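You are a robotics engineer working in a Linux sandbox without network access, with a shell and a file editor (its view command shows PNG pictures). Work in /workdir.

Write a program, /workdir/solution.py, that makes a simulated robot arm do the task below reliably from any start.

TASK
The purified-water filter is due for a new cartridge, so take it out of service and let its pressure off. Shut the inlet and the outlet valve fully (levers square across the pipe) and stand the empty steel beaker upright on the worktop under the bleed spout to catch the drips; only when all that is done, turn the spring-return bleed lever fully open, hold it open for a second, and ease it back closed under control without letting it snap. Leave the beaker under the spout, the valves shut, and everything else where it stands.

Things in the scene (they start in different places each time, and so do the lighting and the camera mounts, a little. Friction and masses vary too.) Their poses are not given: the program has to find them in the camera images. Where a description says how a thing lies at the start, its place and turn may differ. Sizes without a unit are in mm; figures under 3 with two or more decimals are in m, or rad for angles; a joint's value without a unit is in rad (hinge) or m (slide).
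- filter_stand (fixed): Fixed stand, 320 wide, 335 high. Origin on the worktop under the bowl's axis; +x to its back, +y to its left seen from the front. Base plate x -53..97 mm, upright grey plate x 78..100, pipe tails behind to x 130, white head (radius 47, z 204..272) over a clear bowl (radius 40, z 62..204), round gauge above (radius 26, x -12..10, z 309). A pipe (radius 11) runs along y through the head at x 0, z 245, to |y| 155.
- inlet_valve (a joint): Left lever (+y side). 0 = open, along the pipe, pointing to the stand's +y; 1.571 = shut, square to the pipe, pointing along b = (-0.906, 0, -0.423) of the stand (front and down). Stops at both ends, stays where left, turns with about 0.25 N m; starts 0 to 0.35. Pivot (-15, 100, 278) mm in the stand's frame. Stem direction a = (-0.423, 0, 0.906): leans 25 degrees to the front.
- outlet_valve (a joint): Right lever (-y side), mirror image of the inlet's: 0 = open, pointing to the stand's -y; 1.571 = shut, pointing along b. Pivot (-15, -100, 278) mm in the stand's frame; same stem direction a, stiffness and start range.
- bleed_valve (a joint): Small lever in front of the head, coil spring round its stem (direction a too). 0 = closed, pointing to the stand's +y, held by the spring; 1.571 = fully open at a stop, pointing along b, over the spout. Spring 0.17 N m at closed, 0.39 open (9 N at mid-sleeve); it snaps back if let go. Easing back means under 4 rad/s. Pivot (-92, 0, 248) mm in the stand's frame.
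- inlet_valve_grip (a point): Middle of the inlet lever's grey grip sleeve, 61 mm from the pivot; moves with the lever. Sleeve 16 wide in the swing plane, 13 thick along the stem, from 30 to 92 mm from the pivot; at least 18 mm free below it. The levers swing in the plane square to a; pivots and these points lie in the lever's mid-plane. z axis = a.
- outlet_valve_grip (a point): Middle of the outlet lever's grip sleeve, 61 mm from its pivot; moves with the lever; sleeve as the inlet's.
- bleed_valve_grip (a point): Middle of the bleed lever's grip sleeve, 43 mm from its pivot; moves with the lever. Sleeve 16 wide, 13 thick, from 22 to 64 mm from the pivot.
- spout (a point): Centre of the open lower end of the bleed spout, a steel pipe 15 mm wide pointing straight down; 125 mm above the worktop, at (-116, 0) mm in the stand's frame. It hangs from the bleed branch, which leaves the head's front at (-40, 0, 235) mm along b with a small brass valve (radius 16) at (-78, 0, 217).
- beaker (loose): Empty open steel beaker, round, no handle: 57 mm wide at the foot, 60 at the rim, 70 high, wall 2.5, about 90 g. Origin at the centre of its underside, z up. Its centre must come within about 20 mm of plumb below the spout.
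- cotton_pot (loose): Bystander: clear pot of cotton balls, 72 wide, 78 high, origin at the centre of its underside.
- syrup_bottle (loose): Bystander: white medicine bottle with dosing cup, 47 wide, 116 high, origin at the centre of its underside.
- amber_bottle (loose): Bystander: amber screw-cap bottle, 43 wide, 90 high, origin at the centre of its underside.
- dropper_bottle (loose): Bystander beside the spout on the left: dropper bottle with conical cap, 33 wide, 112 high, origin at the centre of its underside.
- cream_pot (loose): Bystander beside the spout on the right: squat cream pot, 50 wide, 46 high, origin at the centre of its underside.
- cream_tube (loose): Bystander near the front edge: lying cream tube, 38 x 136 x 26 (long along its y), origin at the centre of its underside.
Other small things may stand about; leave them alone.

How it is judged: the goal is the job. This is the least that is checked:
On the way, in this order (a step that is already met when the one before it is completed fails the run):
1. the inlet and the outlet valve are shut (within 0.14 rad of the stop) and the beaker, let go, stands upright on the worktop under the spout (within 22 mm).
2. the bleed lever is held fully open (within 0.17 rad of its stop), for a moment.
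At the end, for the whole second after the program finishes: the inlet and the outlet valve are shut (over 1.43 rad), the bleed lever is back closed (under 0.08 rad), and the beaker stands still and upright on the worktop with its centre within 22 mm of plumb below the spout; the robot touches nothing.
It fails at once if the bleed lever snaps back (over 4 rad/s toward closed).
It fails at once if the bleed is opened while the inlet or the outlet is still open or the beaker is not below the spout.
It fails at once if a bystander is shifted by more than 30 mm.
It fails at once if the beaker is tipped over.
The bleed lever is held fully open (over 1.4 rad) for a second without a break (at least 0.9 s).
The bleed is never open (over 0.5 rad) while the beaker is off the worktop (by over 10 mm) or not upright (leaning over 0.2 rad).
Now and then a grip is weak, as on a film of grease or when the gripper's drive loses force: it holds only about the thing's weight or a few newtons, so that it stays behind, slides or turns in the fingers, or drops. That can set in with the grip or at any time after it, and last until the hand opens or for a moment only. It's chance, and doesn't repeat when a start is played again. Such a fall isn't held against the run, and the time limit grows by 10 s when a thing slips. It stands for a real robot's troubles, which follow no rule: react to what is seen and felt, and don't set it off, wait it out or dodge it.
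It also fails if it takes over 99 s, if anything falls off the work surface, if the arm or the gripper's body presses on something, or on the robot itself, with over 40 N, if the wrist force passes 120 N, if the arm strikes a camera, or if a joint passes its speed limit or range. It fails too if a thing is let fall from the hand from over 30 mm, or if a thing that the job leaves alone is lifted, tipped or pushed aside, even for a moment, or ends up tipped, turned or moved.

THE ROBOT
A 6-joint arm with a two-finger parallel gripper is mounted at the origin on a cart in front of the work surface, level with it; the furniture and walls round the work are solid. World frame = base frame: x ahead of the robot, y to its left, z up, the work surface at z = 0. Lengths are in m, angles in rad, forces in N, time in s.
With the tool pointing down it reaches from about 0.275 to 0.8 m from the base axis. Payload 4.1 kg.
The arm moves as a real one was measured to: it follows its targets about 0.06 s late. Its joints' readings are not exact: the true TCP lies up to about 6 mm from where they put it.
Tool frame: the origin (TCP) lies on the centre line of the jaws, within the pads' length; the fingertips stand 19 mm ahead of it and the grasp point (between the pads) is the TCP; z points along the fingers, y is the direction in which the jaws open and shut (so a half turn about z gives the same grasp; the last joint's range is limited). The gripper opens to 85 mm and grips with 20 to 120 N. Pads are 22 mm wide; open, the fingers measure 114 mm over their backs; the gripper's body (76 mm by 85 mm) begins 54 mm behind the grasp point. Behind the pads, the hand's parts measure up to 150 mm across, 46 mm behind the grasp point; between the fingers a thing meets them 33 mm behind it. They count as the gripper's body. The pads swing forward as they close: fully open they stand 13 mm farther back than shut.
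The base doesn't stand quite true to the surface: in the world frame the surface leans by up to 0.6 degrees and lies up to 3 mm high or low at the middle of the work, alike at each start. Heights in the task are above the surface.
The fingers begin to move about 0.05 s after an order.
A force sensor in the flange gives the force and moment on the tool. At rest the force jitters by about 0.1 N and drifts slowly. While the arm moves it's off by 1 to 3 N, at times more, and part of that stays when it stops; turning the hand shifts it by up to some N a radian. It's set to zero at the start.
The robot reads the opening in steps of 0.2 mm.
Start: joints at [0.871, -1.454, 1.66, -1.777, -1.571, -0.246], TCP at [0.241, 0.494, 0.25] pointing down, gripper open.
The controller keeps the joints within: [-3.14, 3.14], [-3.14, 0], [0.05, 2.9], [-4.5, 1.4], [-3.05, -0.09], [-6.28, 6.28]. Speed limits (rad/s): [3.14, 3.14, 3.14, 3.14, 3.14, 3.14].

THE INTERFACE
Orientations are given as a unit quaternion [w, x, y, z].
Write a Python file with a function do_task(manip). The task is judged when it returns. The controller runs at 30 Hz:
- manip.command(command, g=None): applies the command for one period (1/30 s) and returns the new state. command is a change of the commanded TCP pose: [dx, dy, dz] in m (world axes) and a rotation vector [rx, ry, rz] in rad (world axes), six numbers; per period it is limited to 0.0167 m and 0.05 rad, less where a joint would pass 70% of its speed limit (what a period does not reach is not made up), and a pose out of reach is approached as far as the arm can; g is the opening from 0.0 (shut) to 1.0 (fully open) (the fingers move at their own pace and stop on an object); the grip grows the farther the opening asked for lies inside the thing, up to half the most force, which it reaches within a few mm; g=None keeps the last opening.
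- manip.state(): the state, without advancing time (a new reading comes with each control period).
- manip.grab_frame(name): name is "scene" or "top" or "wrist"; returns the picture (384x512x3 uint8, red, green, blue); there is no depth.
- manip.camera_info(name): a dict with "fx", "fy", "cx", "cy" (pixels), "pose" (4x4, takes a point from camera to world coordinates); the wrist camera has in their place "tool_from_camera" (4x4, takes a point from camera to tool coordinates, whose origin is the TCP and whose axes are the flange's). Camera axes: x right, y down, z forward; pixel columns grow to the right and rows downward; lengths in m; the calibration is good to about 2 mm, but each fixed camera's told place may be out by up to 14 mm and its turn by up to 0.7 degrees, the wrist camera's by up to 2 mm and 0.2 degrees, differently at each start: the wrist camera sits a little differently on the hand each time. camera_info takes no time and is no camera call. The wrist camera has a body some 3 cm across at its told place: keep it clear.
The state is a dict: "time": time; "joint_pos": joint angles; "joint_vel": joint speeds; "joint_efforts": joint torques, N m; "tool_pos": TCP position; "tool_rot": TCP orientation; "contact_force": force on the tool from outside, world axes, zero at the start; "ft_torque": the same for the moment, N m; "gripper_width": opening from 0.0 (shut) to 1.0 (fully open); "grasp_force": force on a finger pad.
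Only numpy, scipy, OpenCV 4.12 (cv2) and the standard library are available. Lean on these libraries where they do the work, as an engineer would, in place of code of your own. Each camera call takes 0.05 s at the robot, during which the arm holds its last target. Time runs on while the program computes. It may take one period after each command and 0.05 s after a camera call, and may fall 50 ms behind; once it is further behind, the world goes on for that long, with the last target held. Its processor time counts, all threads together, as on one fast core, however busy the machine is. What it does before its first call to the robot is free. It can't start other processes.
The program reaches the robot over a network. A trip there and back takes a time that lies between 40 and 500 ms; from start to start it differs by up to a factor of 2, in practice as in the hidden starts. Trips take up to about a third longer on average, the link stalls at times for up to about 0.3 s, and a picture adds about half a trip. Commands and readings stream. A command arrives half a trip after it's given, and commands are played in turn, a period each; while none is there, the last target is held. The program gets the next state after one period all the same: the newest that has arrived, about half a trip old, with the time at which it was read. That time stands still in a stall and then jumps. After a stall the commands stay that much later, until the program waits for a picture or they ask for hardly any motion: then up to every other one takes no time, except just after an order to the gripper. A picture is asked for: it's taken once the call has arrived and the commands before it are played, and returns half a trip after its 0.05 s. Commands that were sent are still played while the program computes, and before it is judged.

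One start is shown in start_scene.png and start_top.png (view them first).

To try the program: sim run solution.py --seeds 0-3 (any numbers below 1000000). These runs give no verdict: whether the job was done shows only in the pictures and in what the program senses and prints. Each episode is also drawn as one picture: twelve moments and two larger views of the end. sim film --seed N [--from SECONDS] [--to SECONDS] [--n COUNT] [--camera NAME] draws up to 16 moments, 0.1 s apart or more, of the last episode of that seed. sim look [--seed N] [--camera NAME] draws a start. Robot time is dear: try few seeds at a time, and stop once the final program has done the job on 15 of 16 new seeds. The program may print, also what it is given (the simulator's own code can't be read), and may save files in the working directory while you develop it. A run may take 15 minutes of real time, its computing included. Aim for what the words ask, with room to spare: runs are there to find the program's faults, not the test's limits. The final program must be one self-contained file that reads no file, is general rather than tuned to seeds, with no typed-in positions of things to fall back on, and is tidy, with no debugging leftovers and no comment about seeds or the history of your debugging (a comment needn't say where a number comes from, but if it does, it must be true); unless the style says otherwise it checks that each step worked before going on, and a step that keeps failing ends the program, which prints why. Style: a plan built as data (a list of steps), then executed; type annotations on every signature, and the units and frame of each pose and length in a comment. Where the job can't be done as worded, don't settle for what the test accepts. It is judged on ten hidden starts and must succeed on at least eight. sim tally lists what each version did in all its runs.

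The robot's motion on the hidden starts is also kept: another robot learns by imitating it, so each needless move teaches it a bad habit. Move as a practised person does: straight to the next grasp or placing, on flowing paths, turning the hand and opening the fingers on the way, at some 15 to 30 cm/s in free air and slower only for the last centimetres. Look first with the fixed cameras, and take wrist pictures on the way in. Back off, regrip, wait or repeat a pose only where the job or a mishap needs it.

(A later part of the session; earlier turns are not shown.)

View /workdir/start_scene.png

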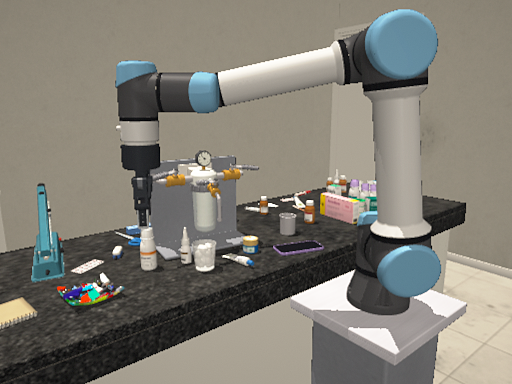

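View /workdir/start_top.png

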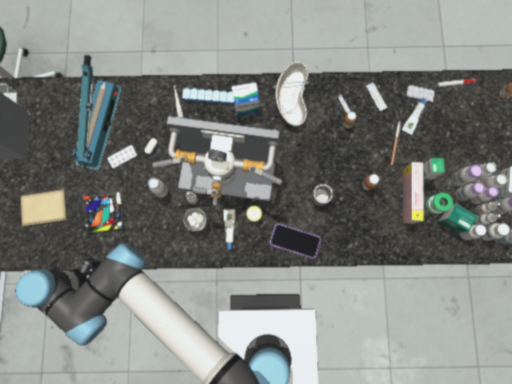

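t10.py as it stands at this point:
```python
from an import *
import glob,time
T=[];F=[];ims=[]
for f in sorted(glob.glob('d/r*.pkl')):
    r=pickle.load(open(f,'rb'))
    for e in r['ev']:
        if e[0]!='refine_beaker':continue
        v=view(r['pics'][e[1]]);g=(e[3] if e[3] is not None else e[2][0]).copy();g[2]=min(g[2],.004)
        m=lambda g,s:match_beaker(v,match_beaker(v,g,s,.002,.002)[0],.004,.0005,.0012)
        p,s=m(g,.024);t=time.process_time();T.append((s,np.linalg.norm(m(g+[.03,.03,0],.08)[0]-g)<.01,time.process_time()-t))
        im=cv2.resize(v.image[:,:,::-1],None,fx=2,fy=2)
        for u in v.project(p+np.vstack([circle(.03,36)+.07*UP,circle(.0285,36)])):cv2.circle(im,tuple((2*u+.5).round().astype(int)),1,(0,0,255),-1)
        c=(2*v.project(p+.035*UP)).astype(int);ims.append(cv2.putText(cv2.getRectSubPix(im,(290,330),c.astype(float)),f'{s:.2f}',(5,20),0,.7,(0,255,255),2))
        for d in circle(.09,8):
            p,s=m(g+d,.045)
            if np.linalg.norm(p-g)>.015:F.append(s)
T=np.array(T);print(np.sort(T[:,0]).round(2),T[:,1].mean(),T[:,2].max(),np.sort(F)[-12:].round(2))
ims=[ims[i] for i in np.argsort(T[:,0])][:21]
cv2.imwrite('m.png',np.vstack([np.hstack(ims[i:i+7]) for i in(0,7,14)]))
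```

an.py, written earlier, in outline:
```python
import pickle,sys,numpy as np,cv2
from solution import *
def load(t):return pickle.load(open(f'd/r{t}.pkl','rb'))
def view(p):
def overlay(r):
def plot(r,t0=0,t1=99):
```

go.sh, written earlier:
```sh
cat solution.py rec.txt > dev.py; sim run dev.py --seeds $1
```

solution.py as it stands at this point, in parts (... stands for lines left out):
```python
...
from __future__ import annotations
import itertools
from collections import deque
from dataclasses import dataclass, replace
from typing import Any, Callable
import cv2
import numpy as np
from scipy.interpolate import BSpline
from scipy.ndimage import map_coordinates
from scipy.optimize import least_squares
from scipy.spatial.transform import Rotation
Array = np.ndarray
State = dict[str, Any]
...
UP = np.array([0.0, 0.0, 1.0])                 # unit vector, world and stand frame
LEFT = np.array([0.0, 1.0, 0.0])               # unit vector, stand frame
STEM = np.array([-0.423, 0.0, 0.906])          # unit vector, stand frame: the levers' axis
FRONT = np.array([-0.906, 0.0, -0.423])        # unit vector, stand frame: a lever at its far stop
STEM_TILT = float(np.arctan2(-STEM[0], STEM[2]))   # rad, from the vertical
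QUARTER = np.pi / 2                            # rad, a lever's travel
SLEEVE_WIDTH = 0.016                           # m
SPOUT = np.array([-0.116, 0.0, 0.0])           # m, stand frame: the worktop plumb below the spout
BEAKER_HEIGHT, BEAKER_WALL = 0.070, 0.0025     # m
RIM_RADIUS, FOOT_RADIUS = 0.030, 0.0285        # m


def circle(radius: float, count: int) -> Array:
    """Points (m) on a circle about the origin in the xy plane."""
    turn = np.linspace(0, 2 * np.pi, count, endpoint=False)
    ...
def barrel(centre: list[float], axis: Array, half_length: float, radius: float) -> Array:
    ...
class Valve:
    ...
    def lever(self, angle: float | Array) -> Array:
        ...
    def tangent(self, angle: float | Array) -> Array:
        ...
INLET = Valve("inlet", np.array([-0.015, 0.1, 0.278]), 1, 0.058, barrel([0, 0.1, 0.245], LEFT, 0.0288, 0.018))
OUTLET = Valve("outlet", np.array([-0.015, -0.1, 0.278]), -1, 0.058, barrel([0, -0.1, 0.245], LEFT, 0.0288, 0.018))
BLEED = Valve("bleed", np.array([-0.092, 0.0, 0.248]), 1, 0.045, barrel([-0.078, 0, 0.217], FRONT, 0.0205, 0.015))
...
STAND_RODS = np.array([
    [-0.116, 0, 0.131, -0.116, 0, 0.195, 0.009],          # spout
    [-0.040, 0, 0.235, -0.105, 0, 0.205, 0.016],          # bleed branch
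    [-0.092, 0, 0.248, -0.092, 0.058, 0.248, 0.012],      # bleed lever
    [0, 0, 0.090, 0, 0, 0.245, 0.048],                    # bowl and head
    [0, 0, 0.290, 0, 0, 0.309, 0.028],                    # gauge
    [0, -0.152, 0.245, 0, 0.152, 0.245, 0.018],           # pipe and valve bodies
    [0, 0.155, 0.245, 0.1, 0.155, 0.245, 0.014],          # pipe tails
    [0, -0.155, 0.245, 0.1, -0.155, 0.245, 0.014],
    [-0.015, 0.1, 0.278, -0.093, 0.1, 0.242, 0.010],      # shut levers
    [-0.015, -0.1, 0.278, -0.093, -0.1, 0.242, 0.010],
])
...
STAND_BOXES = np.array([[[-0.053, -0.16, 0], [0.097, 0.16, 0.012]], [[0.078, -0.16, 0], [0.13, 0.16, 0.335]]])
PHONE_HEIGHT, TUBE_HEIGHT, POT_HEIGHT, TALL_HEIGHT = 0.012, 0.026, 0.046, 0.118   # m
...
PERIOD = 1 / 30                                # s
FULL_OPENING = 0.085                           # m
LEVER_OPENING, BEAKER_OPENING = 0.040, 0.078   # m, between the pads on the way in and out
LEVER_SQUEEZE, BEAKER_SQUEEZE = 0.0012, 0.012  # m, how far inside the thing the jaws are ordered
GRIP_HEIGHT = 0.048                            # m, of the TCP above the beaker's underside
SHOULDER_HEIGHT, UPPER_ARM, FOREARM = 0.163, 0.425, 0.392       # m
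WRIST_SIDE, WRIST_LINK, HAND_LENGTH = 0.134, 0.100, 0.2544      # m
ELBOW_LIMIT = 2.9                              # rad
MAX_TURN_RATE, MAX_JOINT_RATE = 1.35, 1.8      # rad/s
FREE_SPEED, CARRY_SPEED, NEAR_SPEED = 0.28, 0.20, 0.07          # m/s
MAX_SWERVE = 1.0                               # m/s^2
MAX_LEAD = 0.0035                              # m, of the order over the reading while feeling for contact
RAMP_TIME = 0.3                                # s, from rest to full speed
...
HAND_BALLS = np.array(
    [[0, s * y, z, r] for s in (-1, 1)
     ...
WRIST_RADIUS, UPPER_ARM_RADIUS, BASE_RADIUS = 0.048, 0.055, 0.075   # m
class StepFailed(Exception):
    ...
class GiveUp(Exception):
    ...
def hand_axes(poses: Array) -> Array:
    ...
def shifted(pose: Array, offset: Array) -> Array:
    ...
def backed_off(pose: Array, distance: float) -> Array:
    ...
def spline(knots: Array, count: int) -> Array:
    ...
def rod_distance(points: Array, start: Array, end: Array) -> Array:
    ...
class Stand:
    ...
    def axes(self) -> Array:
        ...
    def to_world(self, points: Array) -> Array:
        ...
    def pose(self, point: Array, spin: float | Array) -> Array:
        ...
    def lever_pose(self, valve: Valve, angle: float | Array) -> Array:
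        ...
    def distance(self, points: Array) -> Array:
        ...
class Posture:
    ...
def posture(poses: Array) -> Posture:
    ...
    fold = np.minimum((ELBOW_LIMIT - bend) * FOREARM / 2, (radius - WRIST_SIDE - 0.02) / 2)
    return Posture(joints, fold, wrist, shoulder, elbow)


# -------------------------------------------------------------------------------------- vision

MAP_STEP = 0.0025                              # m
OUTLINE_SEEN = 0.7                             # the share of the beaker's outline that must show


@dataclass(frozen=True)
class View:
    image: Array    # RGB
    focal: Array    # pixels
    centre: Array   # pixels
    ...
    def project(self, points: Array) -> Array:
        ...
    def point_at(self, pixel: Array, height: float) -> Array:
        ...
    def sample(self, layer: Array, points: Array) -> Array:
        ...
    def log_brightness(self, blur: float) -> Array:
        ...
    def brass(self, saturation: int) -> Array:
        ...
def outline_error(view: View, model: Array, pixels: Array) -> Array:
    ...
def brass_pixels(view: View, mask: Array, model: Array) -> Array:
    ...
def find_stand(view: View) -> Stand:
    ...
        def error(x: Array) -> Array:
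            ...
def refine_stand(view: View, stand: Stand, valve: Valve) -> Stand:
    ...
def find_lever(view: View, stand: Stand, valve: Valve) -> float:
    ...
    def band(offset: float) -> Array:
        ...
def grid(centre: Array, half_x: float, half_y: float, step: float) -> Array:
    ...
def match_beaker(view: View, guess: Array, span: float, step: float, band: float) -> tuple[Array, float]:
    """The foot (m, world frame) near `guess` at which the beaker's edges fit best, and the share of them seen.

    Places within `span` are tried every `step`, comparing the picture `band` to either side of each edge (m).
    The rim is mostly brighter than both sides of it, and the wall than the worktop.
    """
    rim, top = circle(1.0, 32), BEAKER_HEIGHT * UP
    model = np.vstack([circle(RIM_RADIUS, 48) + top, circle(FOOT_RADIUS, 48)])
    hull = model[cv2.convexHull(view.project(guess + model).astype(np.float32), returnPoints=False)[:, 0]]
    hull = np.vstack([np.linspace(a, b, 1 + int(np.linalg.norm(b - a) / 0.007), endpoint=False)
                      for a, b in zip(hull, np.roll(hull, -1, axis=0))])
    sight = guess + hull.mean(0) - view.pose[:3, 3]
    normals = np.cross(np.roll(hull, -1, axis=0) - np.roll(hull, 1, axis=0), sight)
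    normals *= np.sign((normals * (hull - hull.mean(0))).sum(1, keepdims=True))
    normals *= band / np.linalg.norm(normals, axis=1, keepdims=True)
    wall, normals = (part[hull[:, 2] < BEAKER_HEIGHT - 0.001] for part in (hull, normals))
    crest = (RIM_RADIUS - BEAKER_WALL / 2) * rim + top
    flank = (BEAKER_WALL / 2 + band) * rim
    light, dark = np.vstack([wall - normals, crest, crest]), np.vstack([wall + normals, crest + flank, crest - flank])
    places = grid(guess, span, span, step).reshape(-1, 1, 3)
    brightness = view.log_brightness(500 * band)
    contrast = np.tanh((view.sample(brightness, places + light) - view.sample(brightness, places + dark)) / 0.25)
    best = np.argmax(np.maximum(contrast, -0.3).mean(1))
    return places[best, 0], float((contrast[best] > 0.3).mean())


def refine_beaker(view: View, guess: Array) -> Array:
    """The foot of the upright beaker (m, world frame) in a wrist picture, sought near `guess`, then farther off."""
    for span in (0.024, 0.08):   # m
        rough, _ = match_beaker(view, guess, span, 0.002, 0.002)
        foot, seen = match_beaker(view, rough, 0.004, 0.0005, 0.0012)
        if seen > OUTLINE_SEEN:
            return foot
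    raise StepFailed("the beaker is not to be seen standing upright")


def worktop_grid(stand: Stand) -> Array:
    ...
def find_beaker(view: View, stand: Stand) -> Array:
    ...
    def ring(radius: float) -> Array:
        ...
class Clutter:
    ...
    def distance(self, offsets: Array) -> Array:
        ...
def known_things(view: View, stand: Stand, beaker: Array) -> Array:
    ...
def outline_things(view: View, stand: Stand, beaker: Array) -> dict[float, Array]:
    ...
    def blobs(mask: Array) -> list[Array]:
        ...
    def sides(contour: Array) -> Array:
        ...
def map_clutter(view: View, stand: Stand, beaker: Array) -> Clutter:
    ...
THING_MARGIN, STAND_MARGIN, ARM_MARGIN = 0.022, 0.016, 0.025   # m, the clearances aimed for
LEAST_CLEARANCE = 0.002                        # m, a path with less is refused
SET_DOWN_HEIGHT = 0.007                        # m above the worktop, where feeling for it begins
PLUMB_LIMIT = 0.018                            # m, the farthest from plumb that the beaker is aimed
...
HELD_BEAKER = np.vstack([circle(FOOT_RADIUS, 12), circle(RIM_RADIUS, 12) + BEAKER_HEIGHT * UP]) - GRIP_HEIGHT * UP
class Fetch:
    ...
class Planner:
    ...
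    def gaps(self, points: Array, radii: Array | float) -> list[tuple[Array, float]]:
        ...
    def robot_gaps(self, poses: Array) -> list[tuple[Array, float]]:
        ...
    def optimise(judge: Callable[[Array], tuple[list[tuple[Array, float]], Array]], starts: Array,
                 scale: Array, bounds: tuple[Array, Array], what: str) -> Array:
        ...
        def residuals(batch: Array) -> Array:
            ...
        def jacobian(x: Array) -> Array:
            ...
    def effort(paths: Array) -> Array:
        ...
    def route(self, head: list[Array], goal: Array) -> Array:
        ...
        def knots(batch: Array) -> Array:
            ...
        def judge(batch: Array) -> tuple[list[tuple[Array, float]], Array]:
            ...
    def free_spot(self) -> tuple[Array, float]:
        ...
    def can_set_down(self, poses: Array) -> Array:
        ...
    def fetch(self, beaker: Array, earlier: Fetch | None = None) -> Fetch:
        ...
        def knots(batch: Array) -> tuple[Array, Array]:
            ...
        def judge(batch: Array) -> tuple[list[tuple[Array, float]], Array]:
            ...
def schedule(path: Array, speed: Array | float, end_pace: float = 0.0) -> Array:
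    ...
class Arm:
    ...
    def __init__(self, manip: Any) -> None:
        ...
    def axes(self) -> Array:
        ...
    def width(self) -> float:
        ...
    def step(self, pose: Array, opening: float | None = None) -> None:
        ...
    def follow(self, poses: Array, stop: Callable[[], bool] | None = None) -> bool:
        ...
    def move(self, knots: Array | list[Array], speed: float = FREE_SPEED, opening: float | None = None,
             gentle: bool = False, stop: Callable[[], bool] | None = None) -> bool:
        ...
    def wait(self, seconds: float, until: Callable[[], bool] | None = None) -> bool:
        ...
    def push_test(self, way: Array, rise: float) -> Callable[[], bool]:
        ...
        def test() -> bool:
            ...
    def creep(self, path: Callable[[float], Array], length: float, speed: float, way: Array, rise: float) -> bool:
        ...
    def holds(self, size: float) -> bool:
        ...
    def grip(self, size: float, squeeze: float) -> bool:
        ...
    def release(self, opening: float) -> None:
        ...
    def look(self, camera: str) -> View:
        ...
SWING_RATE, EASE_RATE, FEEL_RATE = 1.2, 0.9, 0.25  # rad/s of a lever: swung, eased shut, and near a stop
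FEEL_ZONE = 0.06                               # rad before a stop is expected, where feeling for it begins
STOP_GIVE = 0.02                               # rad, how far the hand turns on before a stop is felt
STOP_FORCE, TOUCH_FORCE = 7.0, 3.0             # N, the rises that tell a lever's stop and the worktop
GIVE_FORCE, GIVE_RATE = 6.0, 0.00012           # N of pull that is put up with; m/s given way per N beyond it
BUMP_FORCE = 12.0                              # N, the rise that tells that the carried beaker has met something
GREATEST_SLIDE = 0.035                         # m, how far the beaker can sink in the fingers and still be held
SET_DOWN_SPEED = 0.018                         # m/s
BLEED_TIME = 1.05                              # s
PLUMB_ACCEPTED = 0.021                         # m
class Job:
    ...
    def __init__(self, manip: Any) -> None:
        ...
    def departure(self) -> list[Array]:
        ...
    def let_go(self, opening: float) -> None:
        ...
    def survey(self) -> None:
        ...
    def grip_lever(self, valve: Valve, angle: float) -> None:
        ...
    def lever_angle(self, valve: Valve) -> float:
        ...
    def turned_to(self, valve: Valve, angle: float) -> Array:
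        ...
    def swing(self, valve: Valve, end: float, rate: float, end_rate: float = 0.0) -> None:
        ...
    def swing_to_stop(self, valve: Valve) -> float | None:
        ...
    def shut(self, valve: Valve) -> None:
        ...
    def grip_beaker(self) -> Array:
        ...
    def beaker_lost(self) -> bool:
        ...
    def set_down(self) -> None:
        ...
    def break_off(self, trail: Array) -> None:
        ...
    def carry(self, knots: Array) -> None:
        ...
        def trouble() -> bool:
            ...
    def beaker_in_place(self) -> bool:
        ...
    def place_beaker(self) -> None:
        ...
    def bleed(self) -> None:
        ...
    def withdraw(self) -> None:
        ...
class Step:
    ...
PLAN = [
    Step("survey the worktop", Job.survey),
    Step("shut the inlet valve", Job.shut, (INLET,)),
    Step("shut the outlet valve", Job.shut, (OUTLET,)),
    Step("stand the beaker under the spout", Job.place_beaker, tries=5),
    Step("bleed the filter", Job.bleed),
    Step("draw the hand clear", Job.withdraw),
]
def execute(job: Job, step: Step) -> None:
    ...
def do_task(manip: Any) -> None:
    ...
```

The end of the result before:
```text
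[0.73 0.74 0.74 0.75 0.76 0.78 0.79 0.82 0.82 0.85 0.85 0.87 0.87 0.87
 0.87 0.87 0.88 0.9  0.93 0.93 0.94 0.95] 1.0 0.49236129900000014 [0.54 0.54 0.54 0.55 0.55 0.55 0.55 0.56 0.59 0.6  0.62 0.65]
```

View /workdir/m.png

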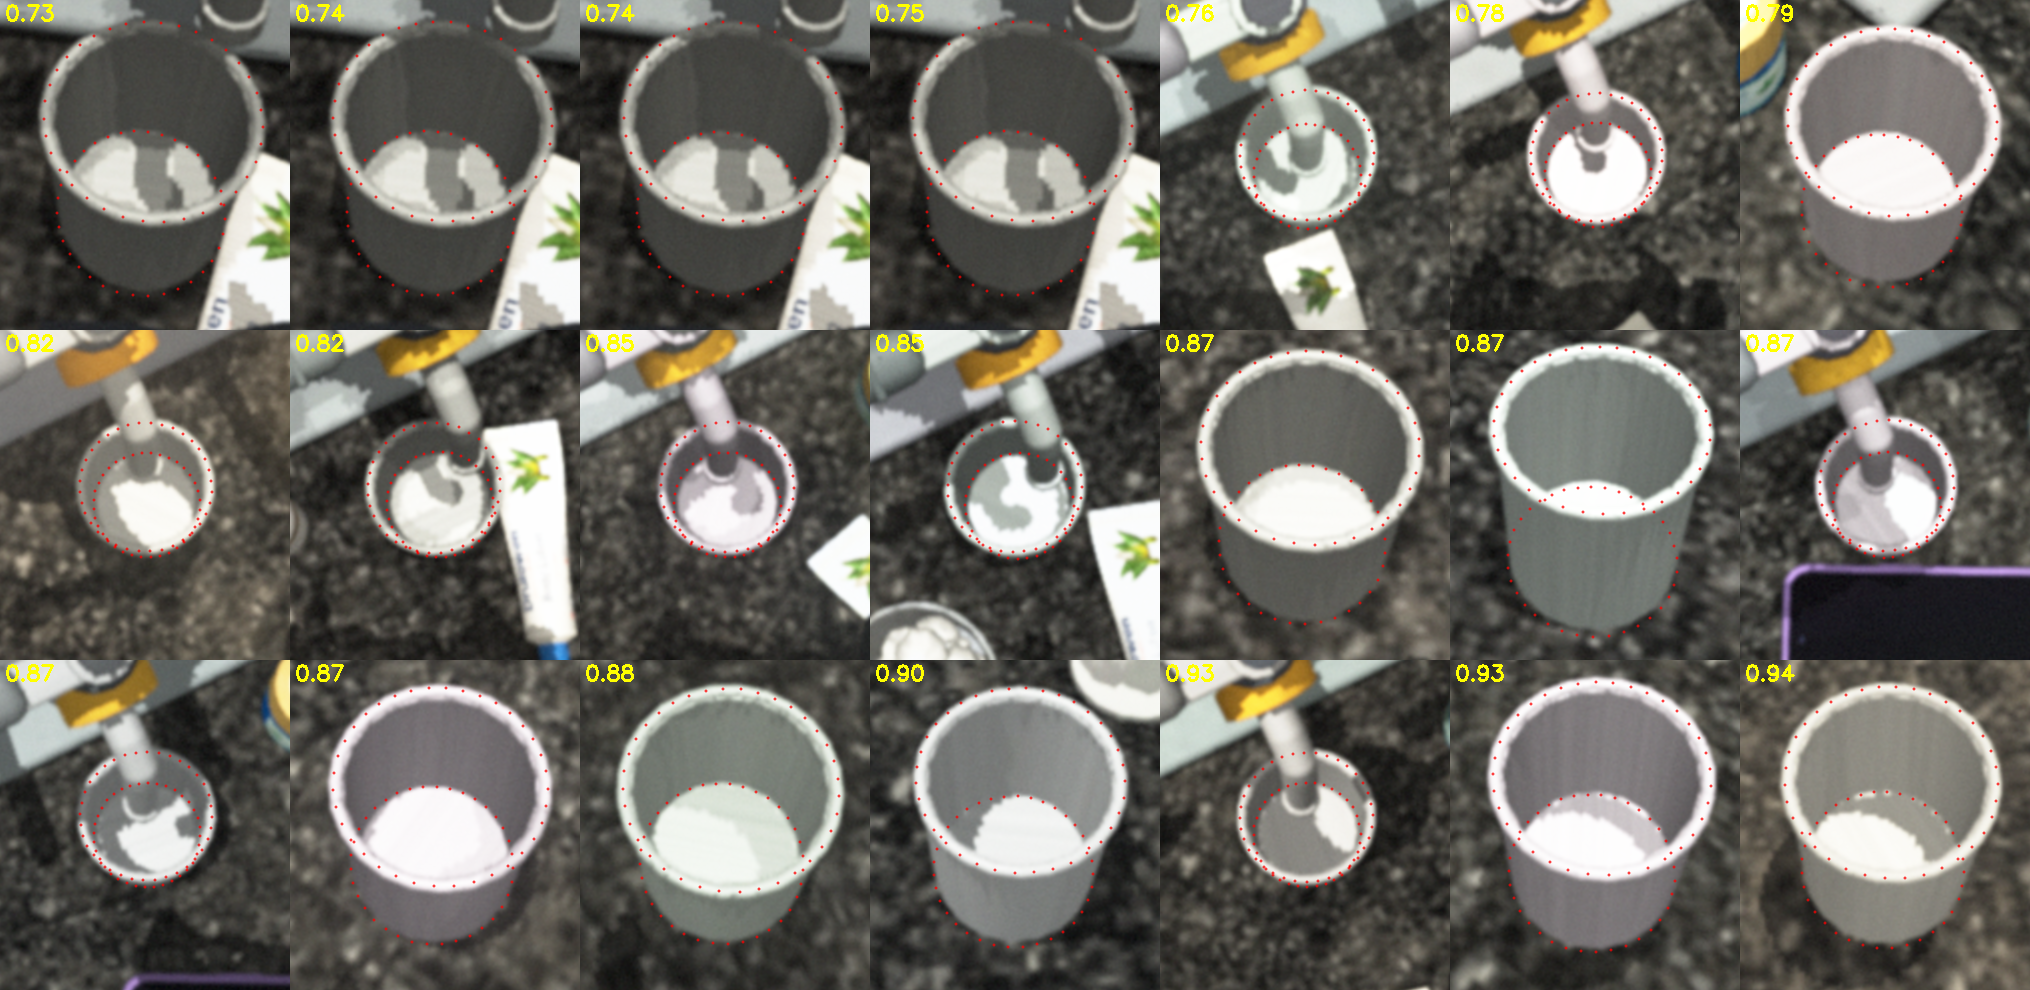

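```bash
cd /workdir; python - <<'E'
s=open('solution.py').read()
def rep(a,b):
    global s
    assert s.count(a)>=1,a
    s=s.replace(a,b)
rep("crest = (RIM_RADIUS - BEAKER_WALL / 2) * rim + top\n    flank = (BEAKER_WALL / 2 + band) * rim","crest, flank = (RIM_RADIUS - 0.0004) * rim + top, (RIM_WIDTH / 2 + band) * rim")
rep("BEAKER_HEIGHT, BEAKER_WALL = 0.070, 0.0025     # m","BEAKER_HEIGHT, RIM_WIDTH = 0.070, 0.0035       # m")
rep("""    for span in (0.024, 0.08):   # m
""","""    for span, needed in ((0.024, 0.62), (0.08, 0.7)):   # m, and the share of the edges that must show
""")
rep("seen > OUTLINE_SEEN","seen > needed")
rep("OUTLINE_SEEN = 0.7                             # the share of the beaker's outline that must show\n","")
open('solution.py','w').write(s)
E
python t10.py; sh go.sh 7,13,76,79
```

```text
[0.7  0.71 0.71 0.72 0.8  0.82 0.83 0.83 0.84 0.85 0.86 0.87 0.87 0.87
 0.88 0.89 0.89 0.9  0.94 0.94 0.94 0.95] 1.0 0.32517437000000005 [0.57 0.57 0.57 0.57 0.57 0.57 0.58 0.59 0.59 0.6  0.6  0.62]
seed 7: ran (30.82 s, 0.38 s of it while the program computed)
  peaks (forces smoothed over 0.04 s; joint_speed as a share of its limit): {'wrist_N': 24.93, 'joint_speed': 0.57}
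  printed:
    tag 99008
    0.1 find_stand (array([0.571, 0.123, 0.   ]), -0.033)
    2.4 refine_stand ('inlet', array([-4.6,  2.4,  5.8]), 'z', 5.8)
    2.4 find_lever 0.24
    6.3 swing_to_stop (1.58, 15.4, 32)
    8.1 refine_stand ('outlet', array([-2.3, -0.8, -1.6]), 'z', 4.2)
    8.1 find_lever 0.06
    12.4 swing_to_stop (1.59, 15.4, 43)
    15.1 refine_beaker (array([0.381, 0.35 , 0.004]), array([-0.5,  0.5,  0. ]))
    19.0 set_down (array([0.454, 0.146, 0.051]), array([0.454, 0.146, 0.049, 0.024, 0.889, 0.   ]), 'off', array([ 5. , 17. , 44.6]))
    21.1 refine_stand ('bleed', array([0.6, 2.4, 0.2]), 'z', 4.4)
    21.1 refine_beaker (array([0.452, 0.146, 0.004]), array([ 3.5, 14.5,  0. ]))
    25.3 swing_to_stop (1.608, 15.4, 46)
    Done: both valves are shut, the beaker is under the spout and the filter is bled.
seed 13: ran (35.78 s, 1.72 s of it while the program computed)
  peaks (forces smoothed over 0.04 s; joint_speed as a share of its limit): {'wrist_N': 36.58, 'joint_speed': 0.65}
  printed:
    tag 3081
    0.1 find_stand (array([0.628, 0.059, 0.   ]), 0.069)
    3.9 refine_stand ('inlet', array([-18.9,  -8.2,   1.8]), 'z', 1.8)
    3.9 find_lever 0.24
    8.0 swing_to_stop (1.54, 15.4, 30)
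    9.9 refine_stand ('outlet', array([-0.3,  0.6,  2.2]), 'z', 4.0)
    9.9 find_lever 0.01
    14.4 swing_to_stop (1.604, 15.4, 59)
    17.4 refine_beaker (array([0.574, 0.408, 0.004]), array([ 0., -2.,  0.]))
    23.6 set_down (array([0.506, 0.043, 0.05 ]), array([0.505, 0.043, 0.048, 1.069, 0.797, 0.   ]), 'off', array([12. , -2. , 43.7]))
    25.8 refine_stand ('bleed', array([-1.1,  1.3, -1. ]), 'z', 3.0)
    25.8 refine_beaker (array([0.503, 0.042, 0.003]), array([10.5, -3.5,  0. ]))
    30.3 swing_to_stop (1.584, 15.4, 40)
    Done: both valves are shut, the beaker is under the spout and the filter is bled.
seed 76: ran (31.0 s, 0.63 s of it while the program computed)
  peaks (forces smoothed over 0.04 s; joint_speed as a share of its limit): {'wrist_N': 24.51, 'joint_speed': 0.57}
  printed:
    tag 17614
    0.2 find_stand (array([0.635, 0.184, 0.   ]), 0.485)
    2.6 refine_stand ('inlet', array([ -5.5, -12.8,   1.7]), 'z', 1.7)
    2.6 find_lever 0.38
    6.4 swing_to_stop (1.575, 15.4, 38)
    8.6 refine_stand ('outlet', array([-1.7, -1.3,  3. ]), 'z', 4.7)
    8.6 find_lever 0.14
    12.7 swing_to_stop (1.583, 15.4, 46)
    15.4 refine_beaker (array([0.339, 0.256, 0.005]), array([-3.5,  3. ,  0. ]))
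    19.2 set_down (array([0.525, 0.116, 0.054]), array([0.525, 0.116, 0.051, 0.462, 0.844, 0.   ]), 'off', array([-0. , -0. , 46.5]))
    21.1 refine_stand ('bleed', array([-0.5,  2.7, -2.4]), 'z', 2.3)
    21.1 refine_beaker (array([0.525, 0.119, 0.002]), array([0., 0., 0.]))
    25.4 swing_to_stop (1.623, 15.4, 54)
    Done: both valves are shut, the beaker is under the spout and the filter is bled.
seed 79: ran (31.94 s, 0.73 s of it while the program computed)
  peaks (forces smoothed over 0.04 s; joint_speed as a share of its limit): {'wrist_N': 28.14, 'joint_speed': 0.54}
  printed:
    tag 36158
    0.1 find_stand (array([ 0.554, -0.077,  0.   ]), 0.045)
    3.1 refine_stand ('inlet', array([ 7.9, -5.1,  0.9]), 'z', 0.9)
    3.1 find_lever 0.34
    6.8 swing_to_stop (1.578, 15.4, 33)
    8.6 refine_stand ('outlet', array([-1.7, -1.1,  1. ]), 'z', 1.9)
    8.6 find_lever 0.19
    12.5 swing_to_stop (1.592, 15.4, 51)
    15.4 refine_beaker (array([0.436, 0.347, 0.002]), array([-1. , -1.5,  0. ]))
    20.4 set_down (array([ 0.45 , -0.09 ,  0.048]), array([ 0.45 , -0.09 ,  0.046,  0.387,  0.894,  0.   ]), 'off', array([ 6. , -2. , 44.4]))
    22.2 refine_stand ('bleed', array([ 0. ,  3.4, -0.2]), 'z', 1.7)
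    22.2 refine_beaker (array([ 0.448, -0.087,  0.002]), array([ 3.5, -1.5,  0. ]))
    26.4 swing_to_stop (1.627, 15.4, 60)
    Done: both valves are shut, the beaker is under the spout and the filter is bled.
seed 7 drawn, picture: /workdir/pics/film_20_7.png
seed 13 drawn, picture: /workdir/pics/film_20_13.png
seed 76 drawn, picture: /workdir/pics/film_20_76.png
seed 79 drawn, picture: /workdir/pics/film_20_79.png
4 run
```

```bash
cd /workdir; cat > inj.txt <<'E'
_c=_M.command
def _cmd(s,c,g=None):
    if not hasattr(s,'n'): s.n=0;s.want=1;s.case=CASES[int(abs(s.m.camera_info('top')['pose'][1,3])*1e7)%100000]
    if g is not None: s.want=g
    if s.n or abs(s.want*85-48)<.01: s.n+=1
    a,b,w=s.case
    if a<=s.n<a+b: g=w/85
    elif s.n==a+b: g=s.want;print('injected',s.case,s.m.state()['time'])
    return _c(s,c,g)
_M.command=_cmd
_meth('carry',lambda s,a,r:(s.arm.state['tool_pos'],round(s.arm.width*1e3)))
_meth('break_off',lambda s,a,r:(s.arm.state['tool_pos'],round(s.arm.width*1e3)))
CASES={28171:(32,9,63),51975:(11,12,62),37732:(30,2,61)}
E
cat solution.py rec.txt inj.txt > dev.py; sim run dev.py --seeds 0,1,3
```

```text
seed 0: ran (34.74 s, 0.78 s of it while the program computed)
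  peaks (forces smoothed over 0.04 s; joint_speed as a share of its limit): {'wrist_N': 37.63, 'joint_speed': 0.57}
  printed:
    tag 28171
    0.1 find_stand (array([ 0.626, -0.058,  0.   ]), 0.117)
    2.9 refine_stand ('inlet', array([-13.1,   4.1,  -1.4]), 'z', -1.4)
    2.9 find_lever 0.23
    6.6 swing_to_stop (1.565, 15.4, 31)
    8.4 refine_stand ('outlet', array([-0.4, -0.1,  4.8]), 'z', 3.4)
    8.4 find_lever 0.09
    12.3 swing_to_stop (1.59, 15.4, 47)
    14.2 refine_beaker (array([ 0.478, -0.299,  0.003]), array([ 7.5, -1. ,  0. ]))
    The beaker is not held firmly or has met something: setting it down.
    injected (32, 9, 63) 16.5333
    17.1 set_down (array([ 0.464, -0.214,  0.076]), array([ 0.463, -0.215,  0.073, -0.057,  0.854,  0.   ]), 'off', array([ -51.2, -142.2,   69.6]))
    17.1 break_off (array([ 0.464, -0.214,  0.076]), 56)
    17.4 carry (array([ 0.464, -0.215,  0.074]), 64)
    stand the beaker under the spout, try 1: the beaker slipped on the way
    18.7 refine_beaker (array([ 0.457, -0.214,  0.003]), array([-7.,  0.,  0.]))
    22.0 set_down (array([ 0.498, -0.067,  0.052]), array([ 0.497, -0.067,  0.05 ,  0.022,  0.854,  0.   ]), 'off', array([ 0. ,  0. , 46.5]))
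    22.4 carry (array([ 0.497, -0.067,  0.05 ]), 78)
    24.3 refine_stand ('bleed', array([-0.9,  2.3, -1.3]), 'z', 2.1)
    24.3 refine_beaker (array([ 0.497, -0.066,  0.002]), array([ 0. , -0.5,  0. ]))
    29.1 swing_to_stop (1.623, 15.4, 44)
    Done: both valves are shut, the beaker is under the spout and the filter is bled.
seed 1: ran (33.4 s, 0.51 s of it while the program computed)
  peaks (forces smoothed over 0.04 s; joint_speed as a share of its limit): {'wrist_N': 50.53, 'joint_speed': 0.57}
  printed:
    tag 51975
    0.1 find_stand (array([0.632, 0.019, 0.   ]), -0.345)
    2.8 refine_stand ('inlet', array([  8.8, -11.4,   4. ]), 'z', 4.0)
    2.8 find_lever 0.26
    6.7 swing_to_stop (1.603, 15.4, 42)
    8.6 refine_stand ('outlet', array([-2.4, -0.5, -1.7]), 'z', 2.3)
    8.6 find_lever 0.3
    12.2 swing_to_stop (1.571, 15.4, 45)
    14.4 refine_beaker (array([0.523, 0.265, 0.002]), array([ 0. , -0.5,  0. ]))
    The beaker is not held firmly or has met something: setting it down.
    injected (11, 12, 62) 16.175
    16.4 set_down (array([0.524, 0.264, 0.056]), array([ 0.523,  0.265,  0.05 , -0.092,  0.853,  0.   ]), 'off', array([-79.4, 203.6,  48. ]))
    16.4 break_off (array([0.524, 0.264, 0.056]), 58)
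    16.7 carry (array([0.524, 0.265, 0.052]), 66)
    stand the beaker under the spout, try 1: the beaker slipped on the way
    17.9 refine_beaker (array([0.526, 0.266, 0.002]), array([1.5, 2. , 0. ]))
    21.7 set_down (array([0.529, 0.047, 0.049]), array([ 0.529,  0.047,  0.047, -0.205,  0.853,  0.   ]), 'off', array([ 0. , -0. , 44.6]))
    21.9 carry (array([0.53 , 0.047, 0.048]), 62)
    23.5 refine_stand ('bleed', array([0.8, 1.8, 2.1]), 'z', 4.4)
    23.5 refine_beaker (array([0.529, 0.049, 0.004]), array([-1. ,  0.5,  0. ]))
    27.9 swing_to_stop (1.633, 15.4, 59)
    Done: both valves are shut, the beaker is under the spout and the filter is bled.
seed 3: ran (36.49 s, 0.81 s of it while the program computed)
  peaks (forces smoothed over 0.04 s; joint_speed as a share of its limit): {'wrist_N': 29.42, 'joint_speed': 0.69}
  printed:
    tag 37732
    0.1 find_stand (array([ 0.632, -0.03 ,  0.   ]), -0.192)
    2.9 refine_stand ('inlet', array([-7.2, 13.3,  2.6]), 'z', 2.6)
    2.9 find_lever 0.1
    6.9 swing_to_stop (1.564, 15.4, 29)
    8.7 refine_stand ('outlet', array([-2.3,  0.4,  1.5]), 'z', 4.1)
    8.7 find_lever 0.21
    12.4 swing_to_stop (1.594, 15.4, 51)
    14.3 refine_beaker (array([ 0.483, -0.192,  0.004]), array([ 5.5, -0.5,  0. ]))
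    injected (30, 2, 61) 16.3
    The beaker is not held firmly or has met something: setting it down.
    19.9 set_down (array([ 0.472, -0.179,  0.06 ]), array([ 0.472, -0.18 ,  0.058,  0.535,  0.854,  0.   ]), 'off', array([  -0.4, -188.5,   53.4]))
    19.9 break_off (array([ 0.472, -0.179,  0.06 ]), 58)
    20.1 carry (array([ 0.472, -0.18 ,  0.058]), 65)
    stand the beaker under the spout, try 1: the beaker slipped on the way
    21.4 refine_beaker (array([ 0.473, -0.179,  0.004]), array([1. , 0.5, 0. ]))
    25.2 set_down (array([0.508, 0.006, 0.053]), array([0.508, 0.005, 0.051, 0.281, 0.854, 0.   ]), 'off', array([-0. ,  0. , 46.4]))
    25.4 carry (array([0.509, 0.005, 0.051]), 67)
    26.9 refine_stand ('bleed', array([ 1.1,  1.7, -0.9]), 'z', 3.2)
    26.9 refine_beaker (array([0.507, 0.008, 0.003]), array([-2.5,  0.5,  0. ]))
    31.0 swing_to_stop (1.6, 15.4, 42)
    Done: both valves are shut, the beaker is under the spout and the filter is bled.
seed 0 drawn, picture: /workdir/pics/film_23_0.png
seed 1 drawn, picture: /workdir/pics/film_23_1.png
seed 3 drawn, picture: /workdir/pics/film_23_3.png
3 run
```

```bash
cd /workdir; sim film --seed 0 --from 16.2 --to 19.2 --n 16 --camera wrist; python - <<'E'
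from an import *
cv2.imwrite('m2.png',np.vstack([plot(load(t),14,23) for t in (28171,51975,37732)]))
E
```

View /workdir/m2.png

View /workdir/pics/part_2_0.png

```text
picture: /workdir/pics/part_2_0.png
```

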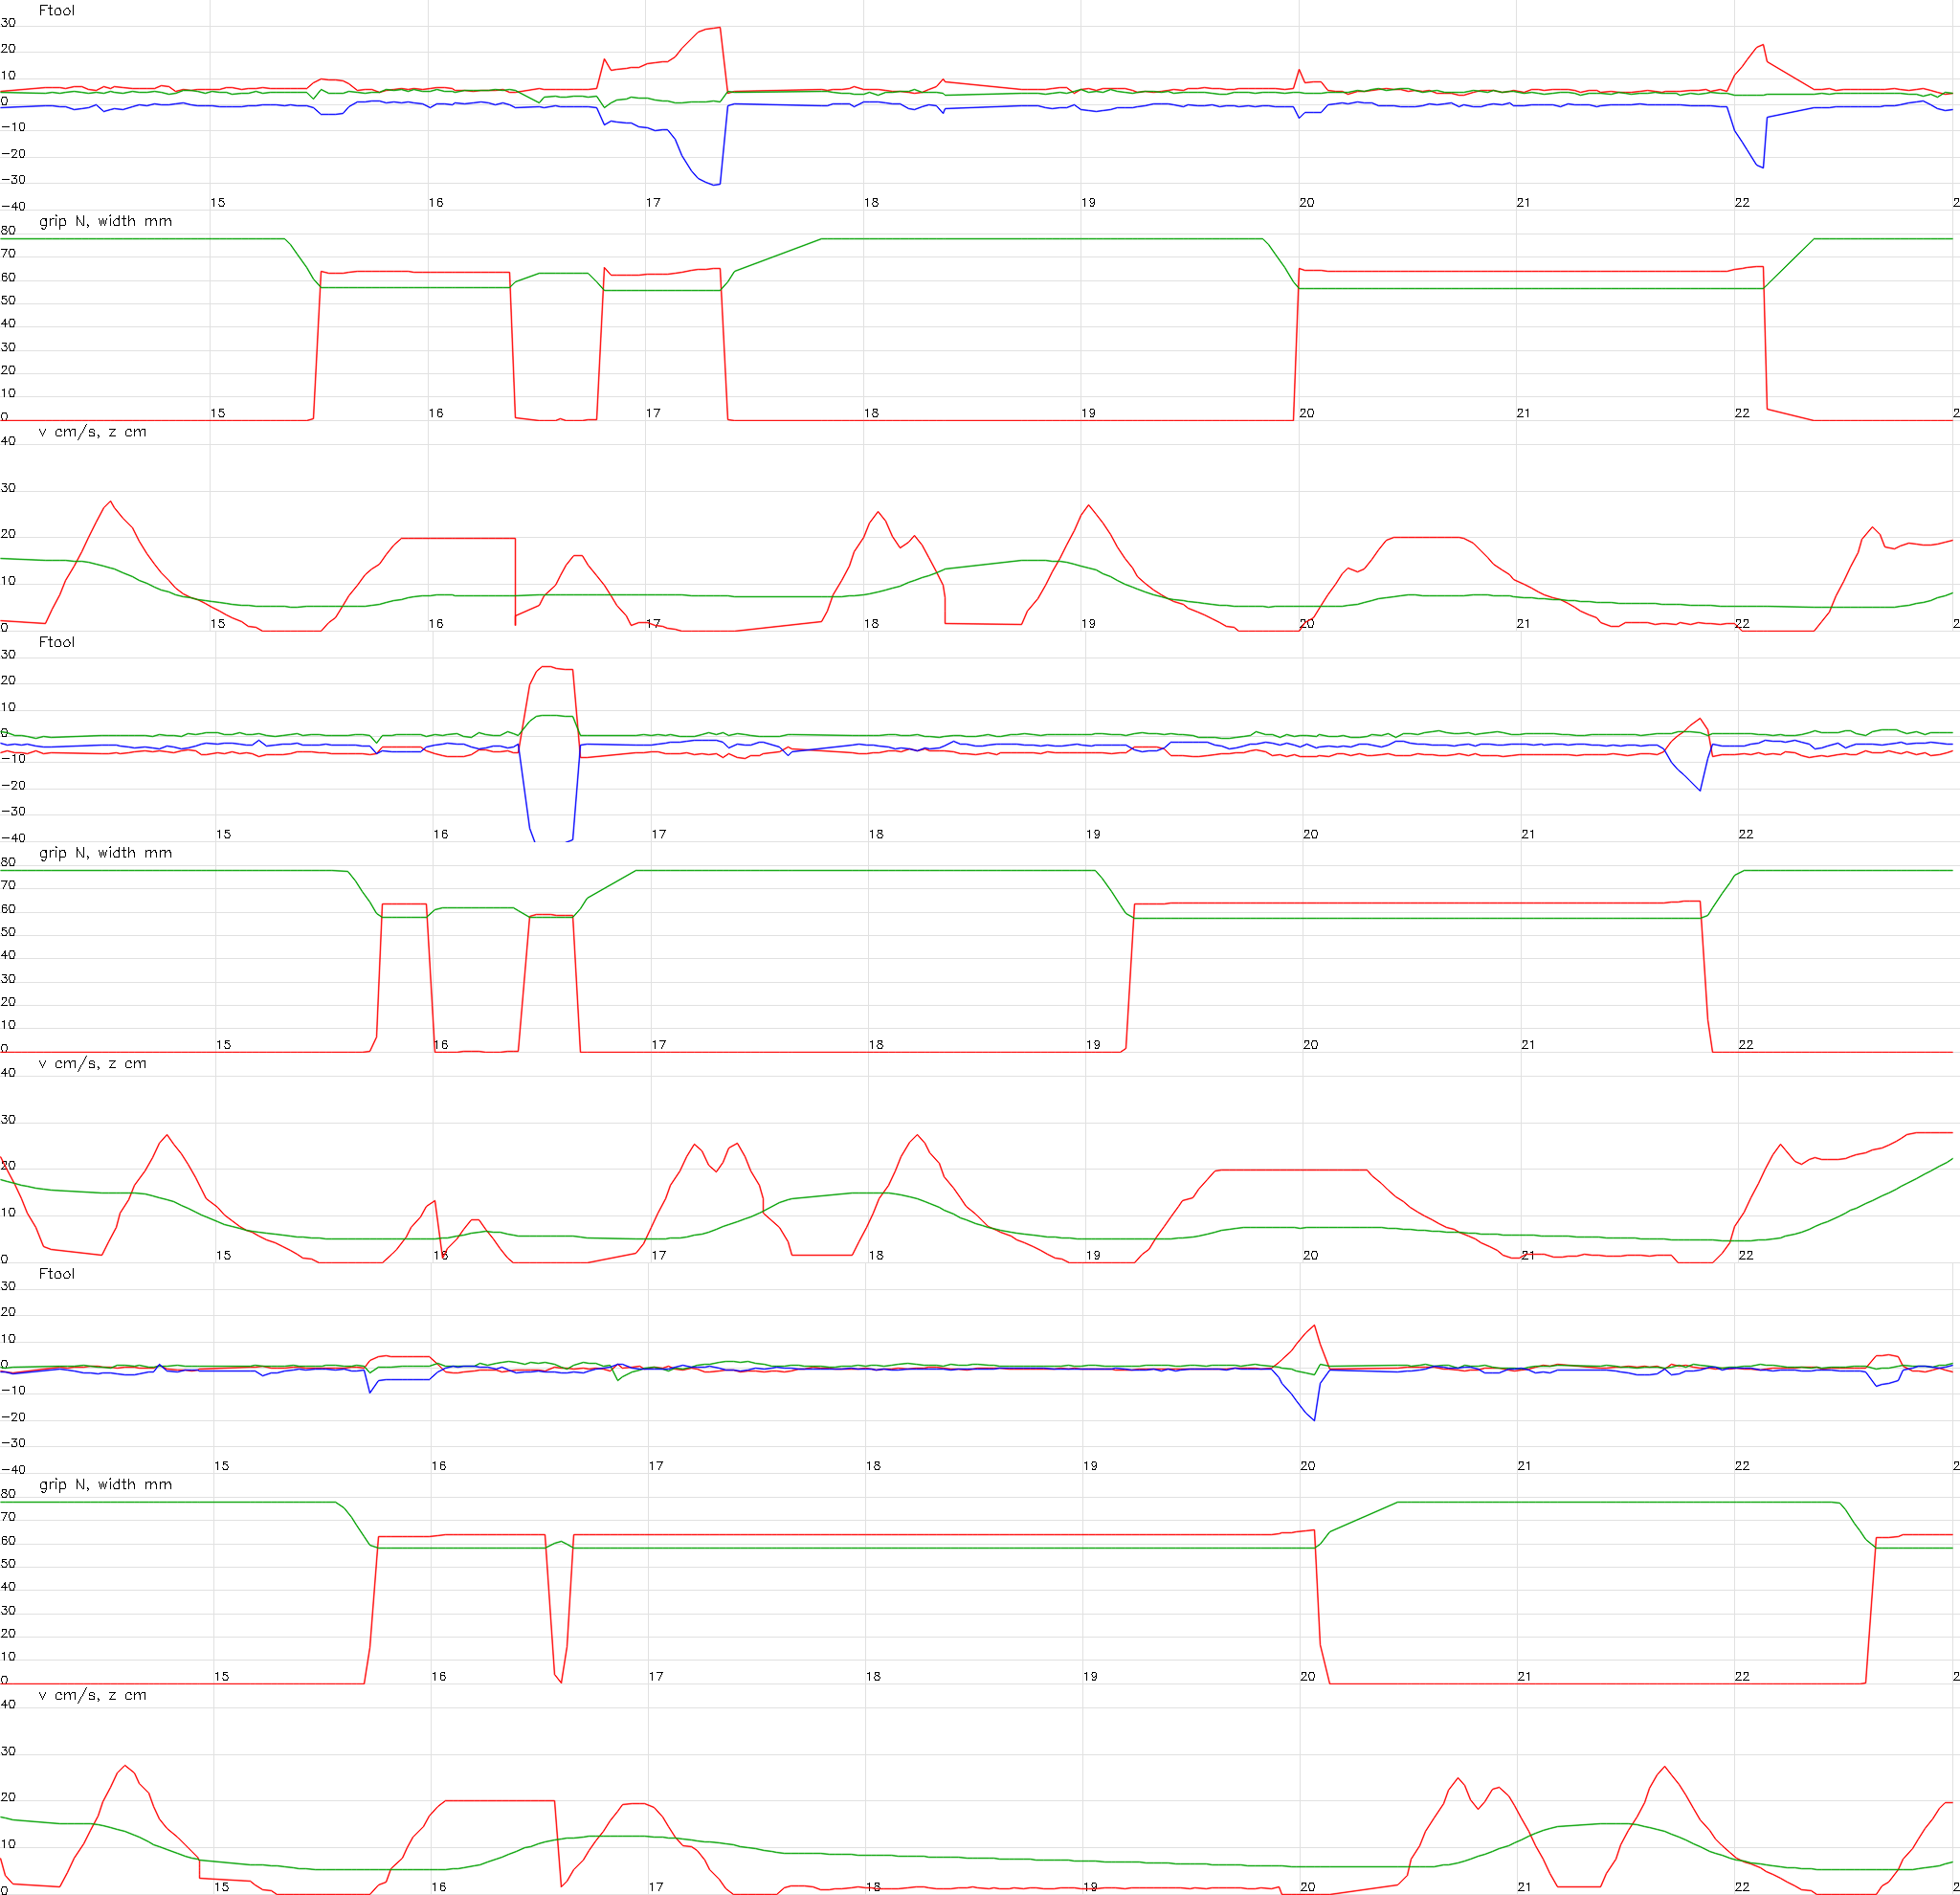

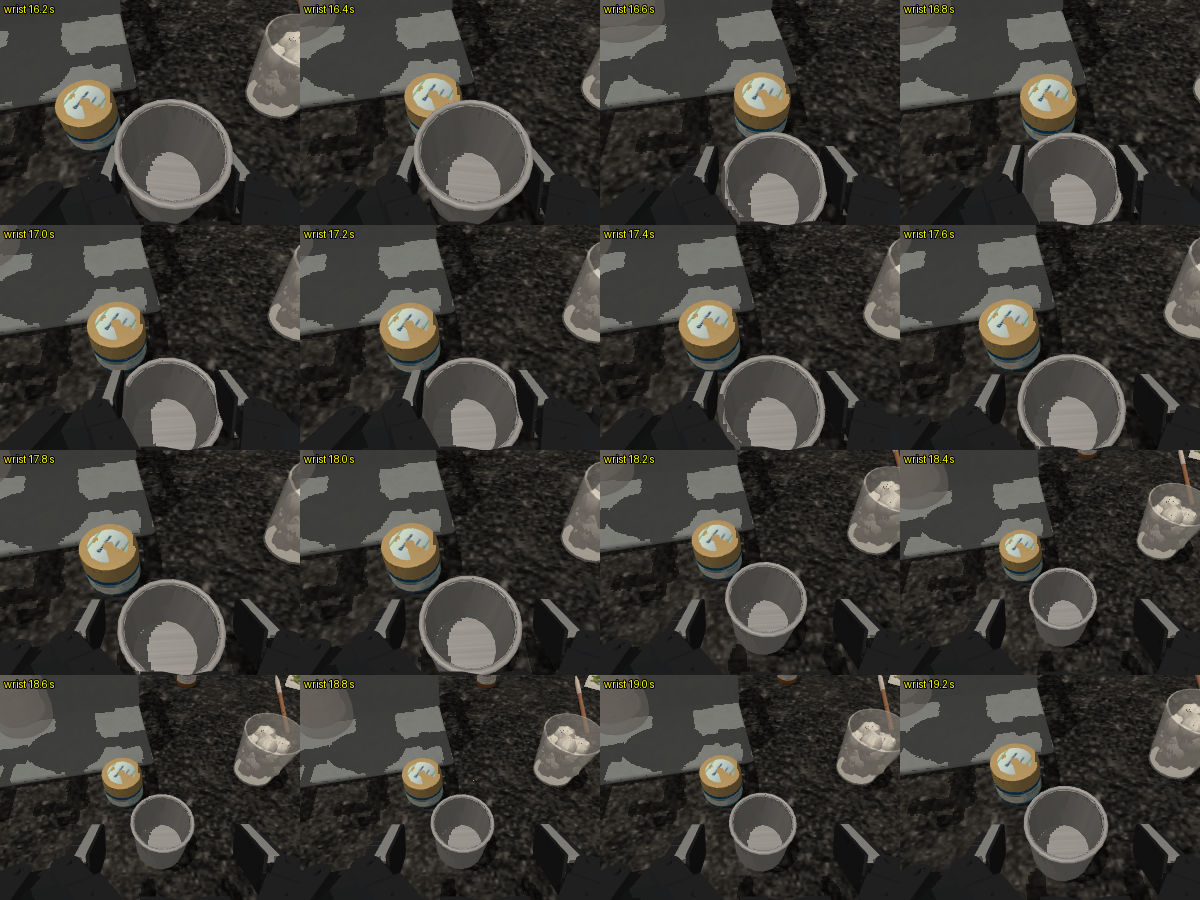

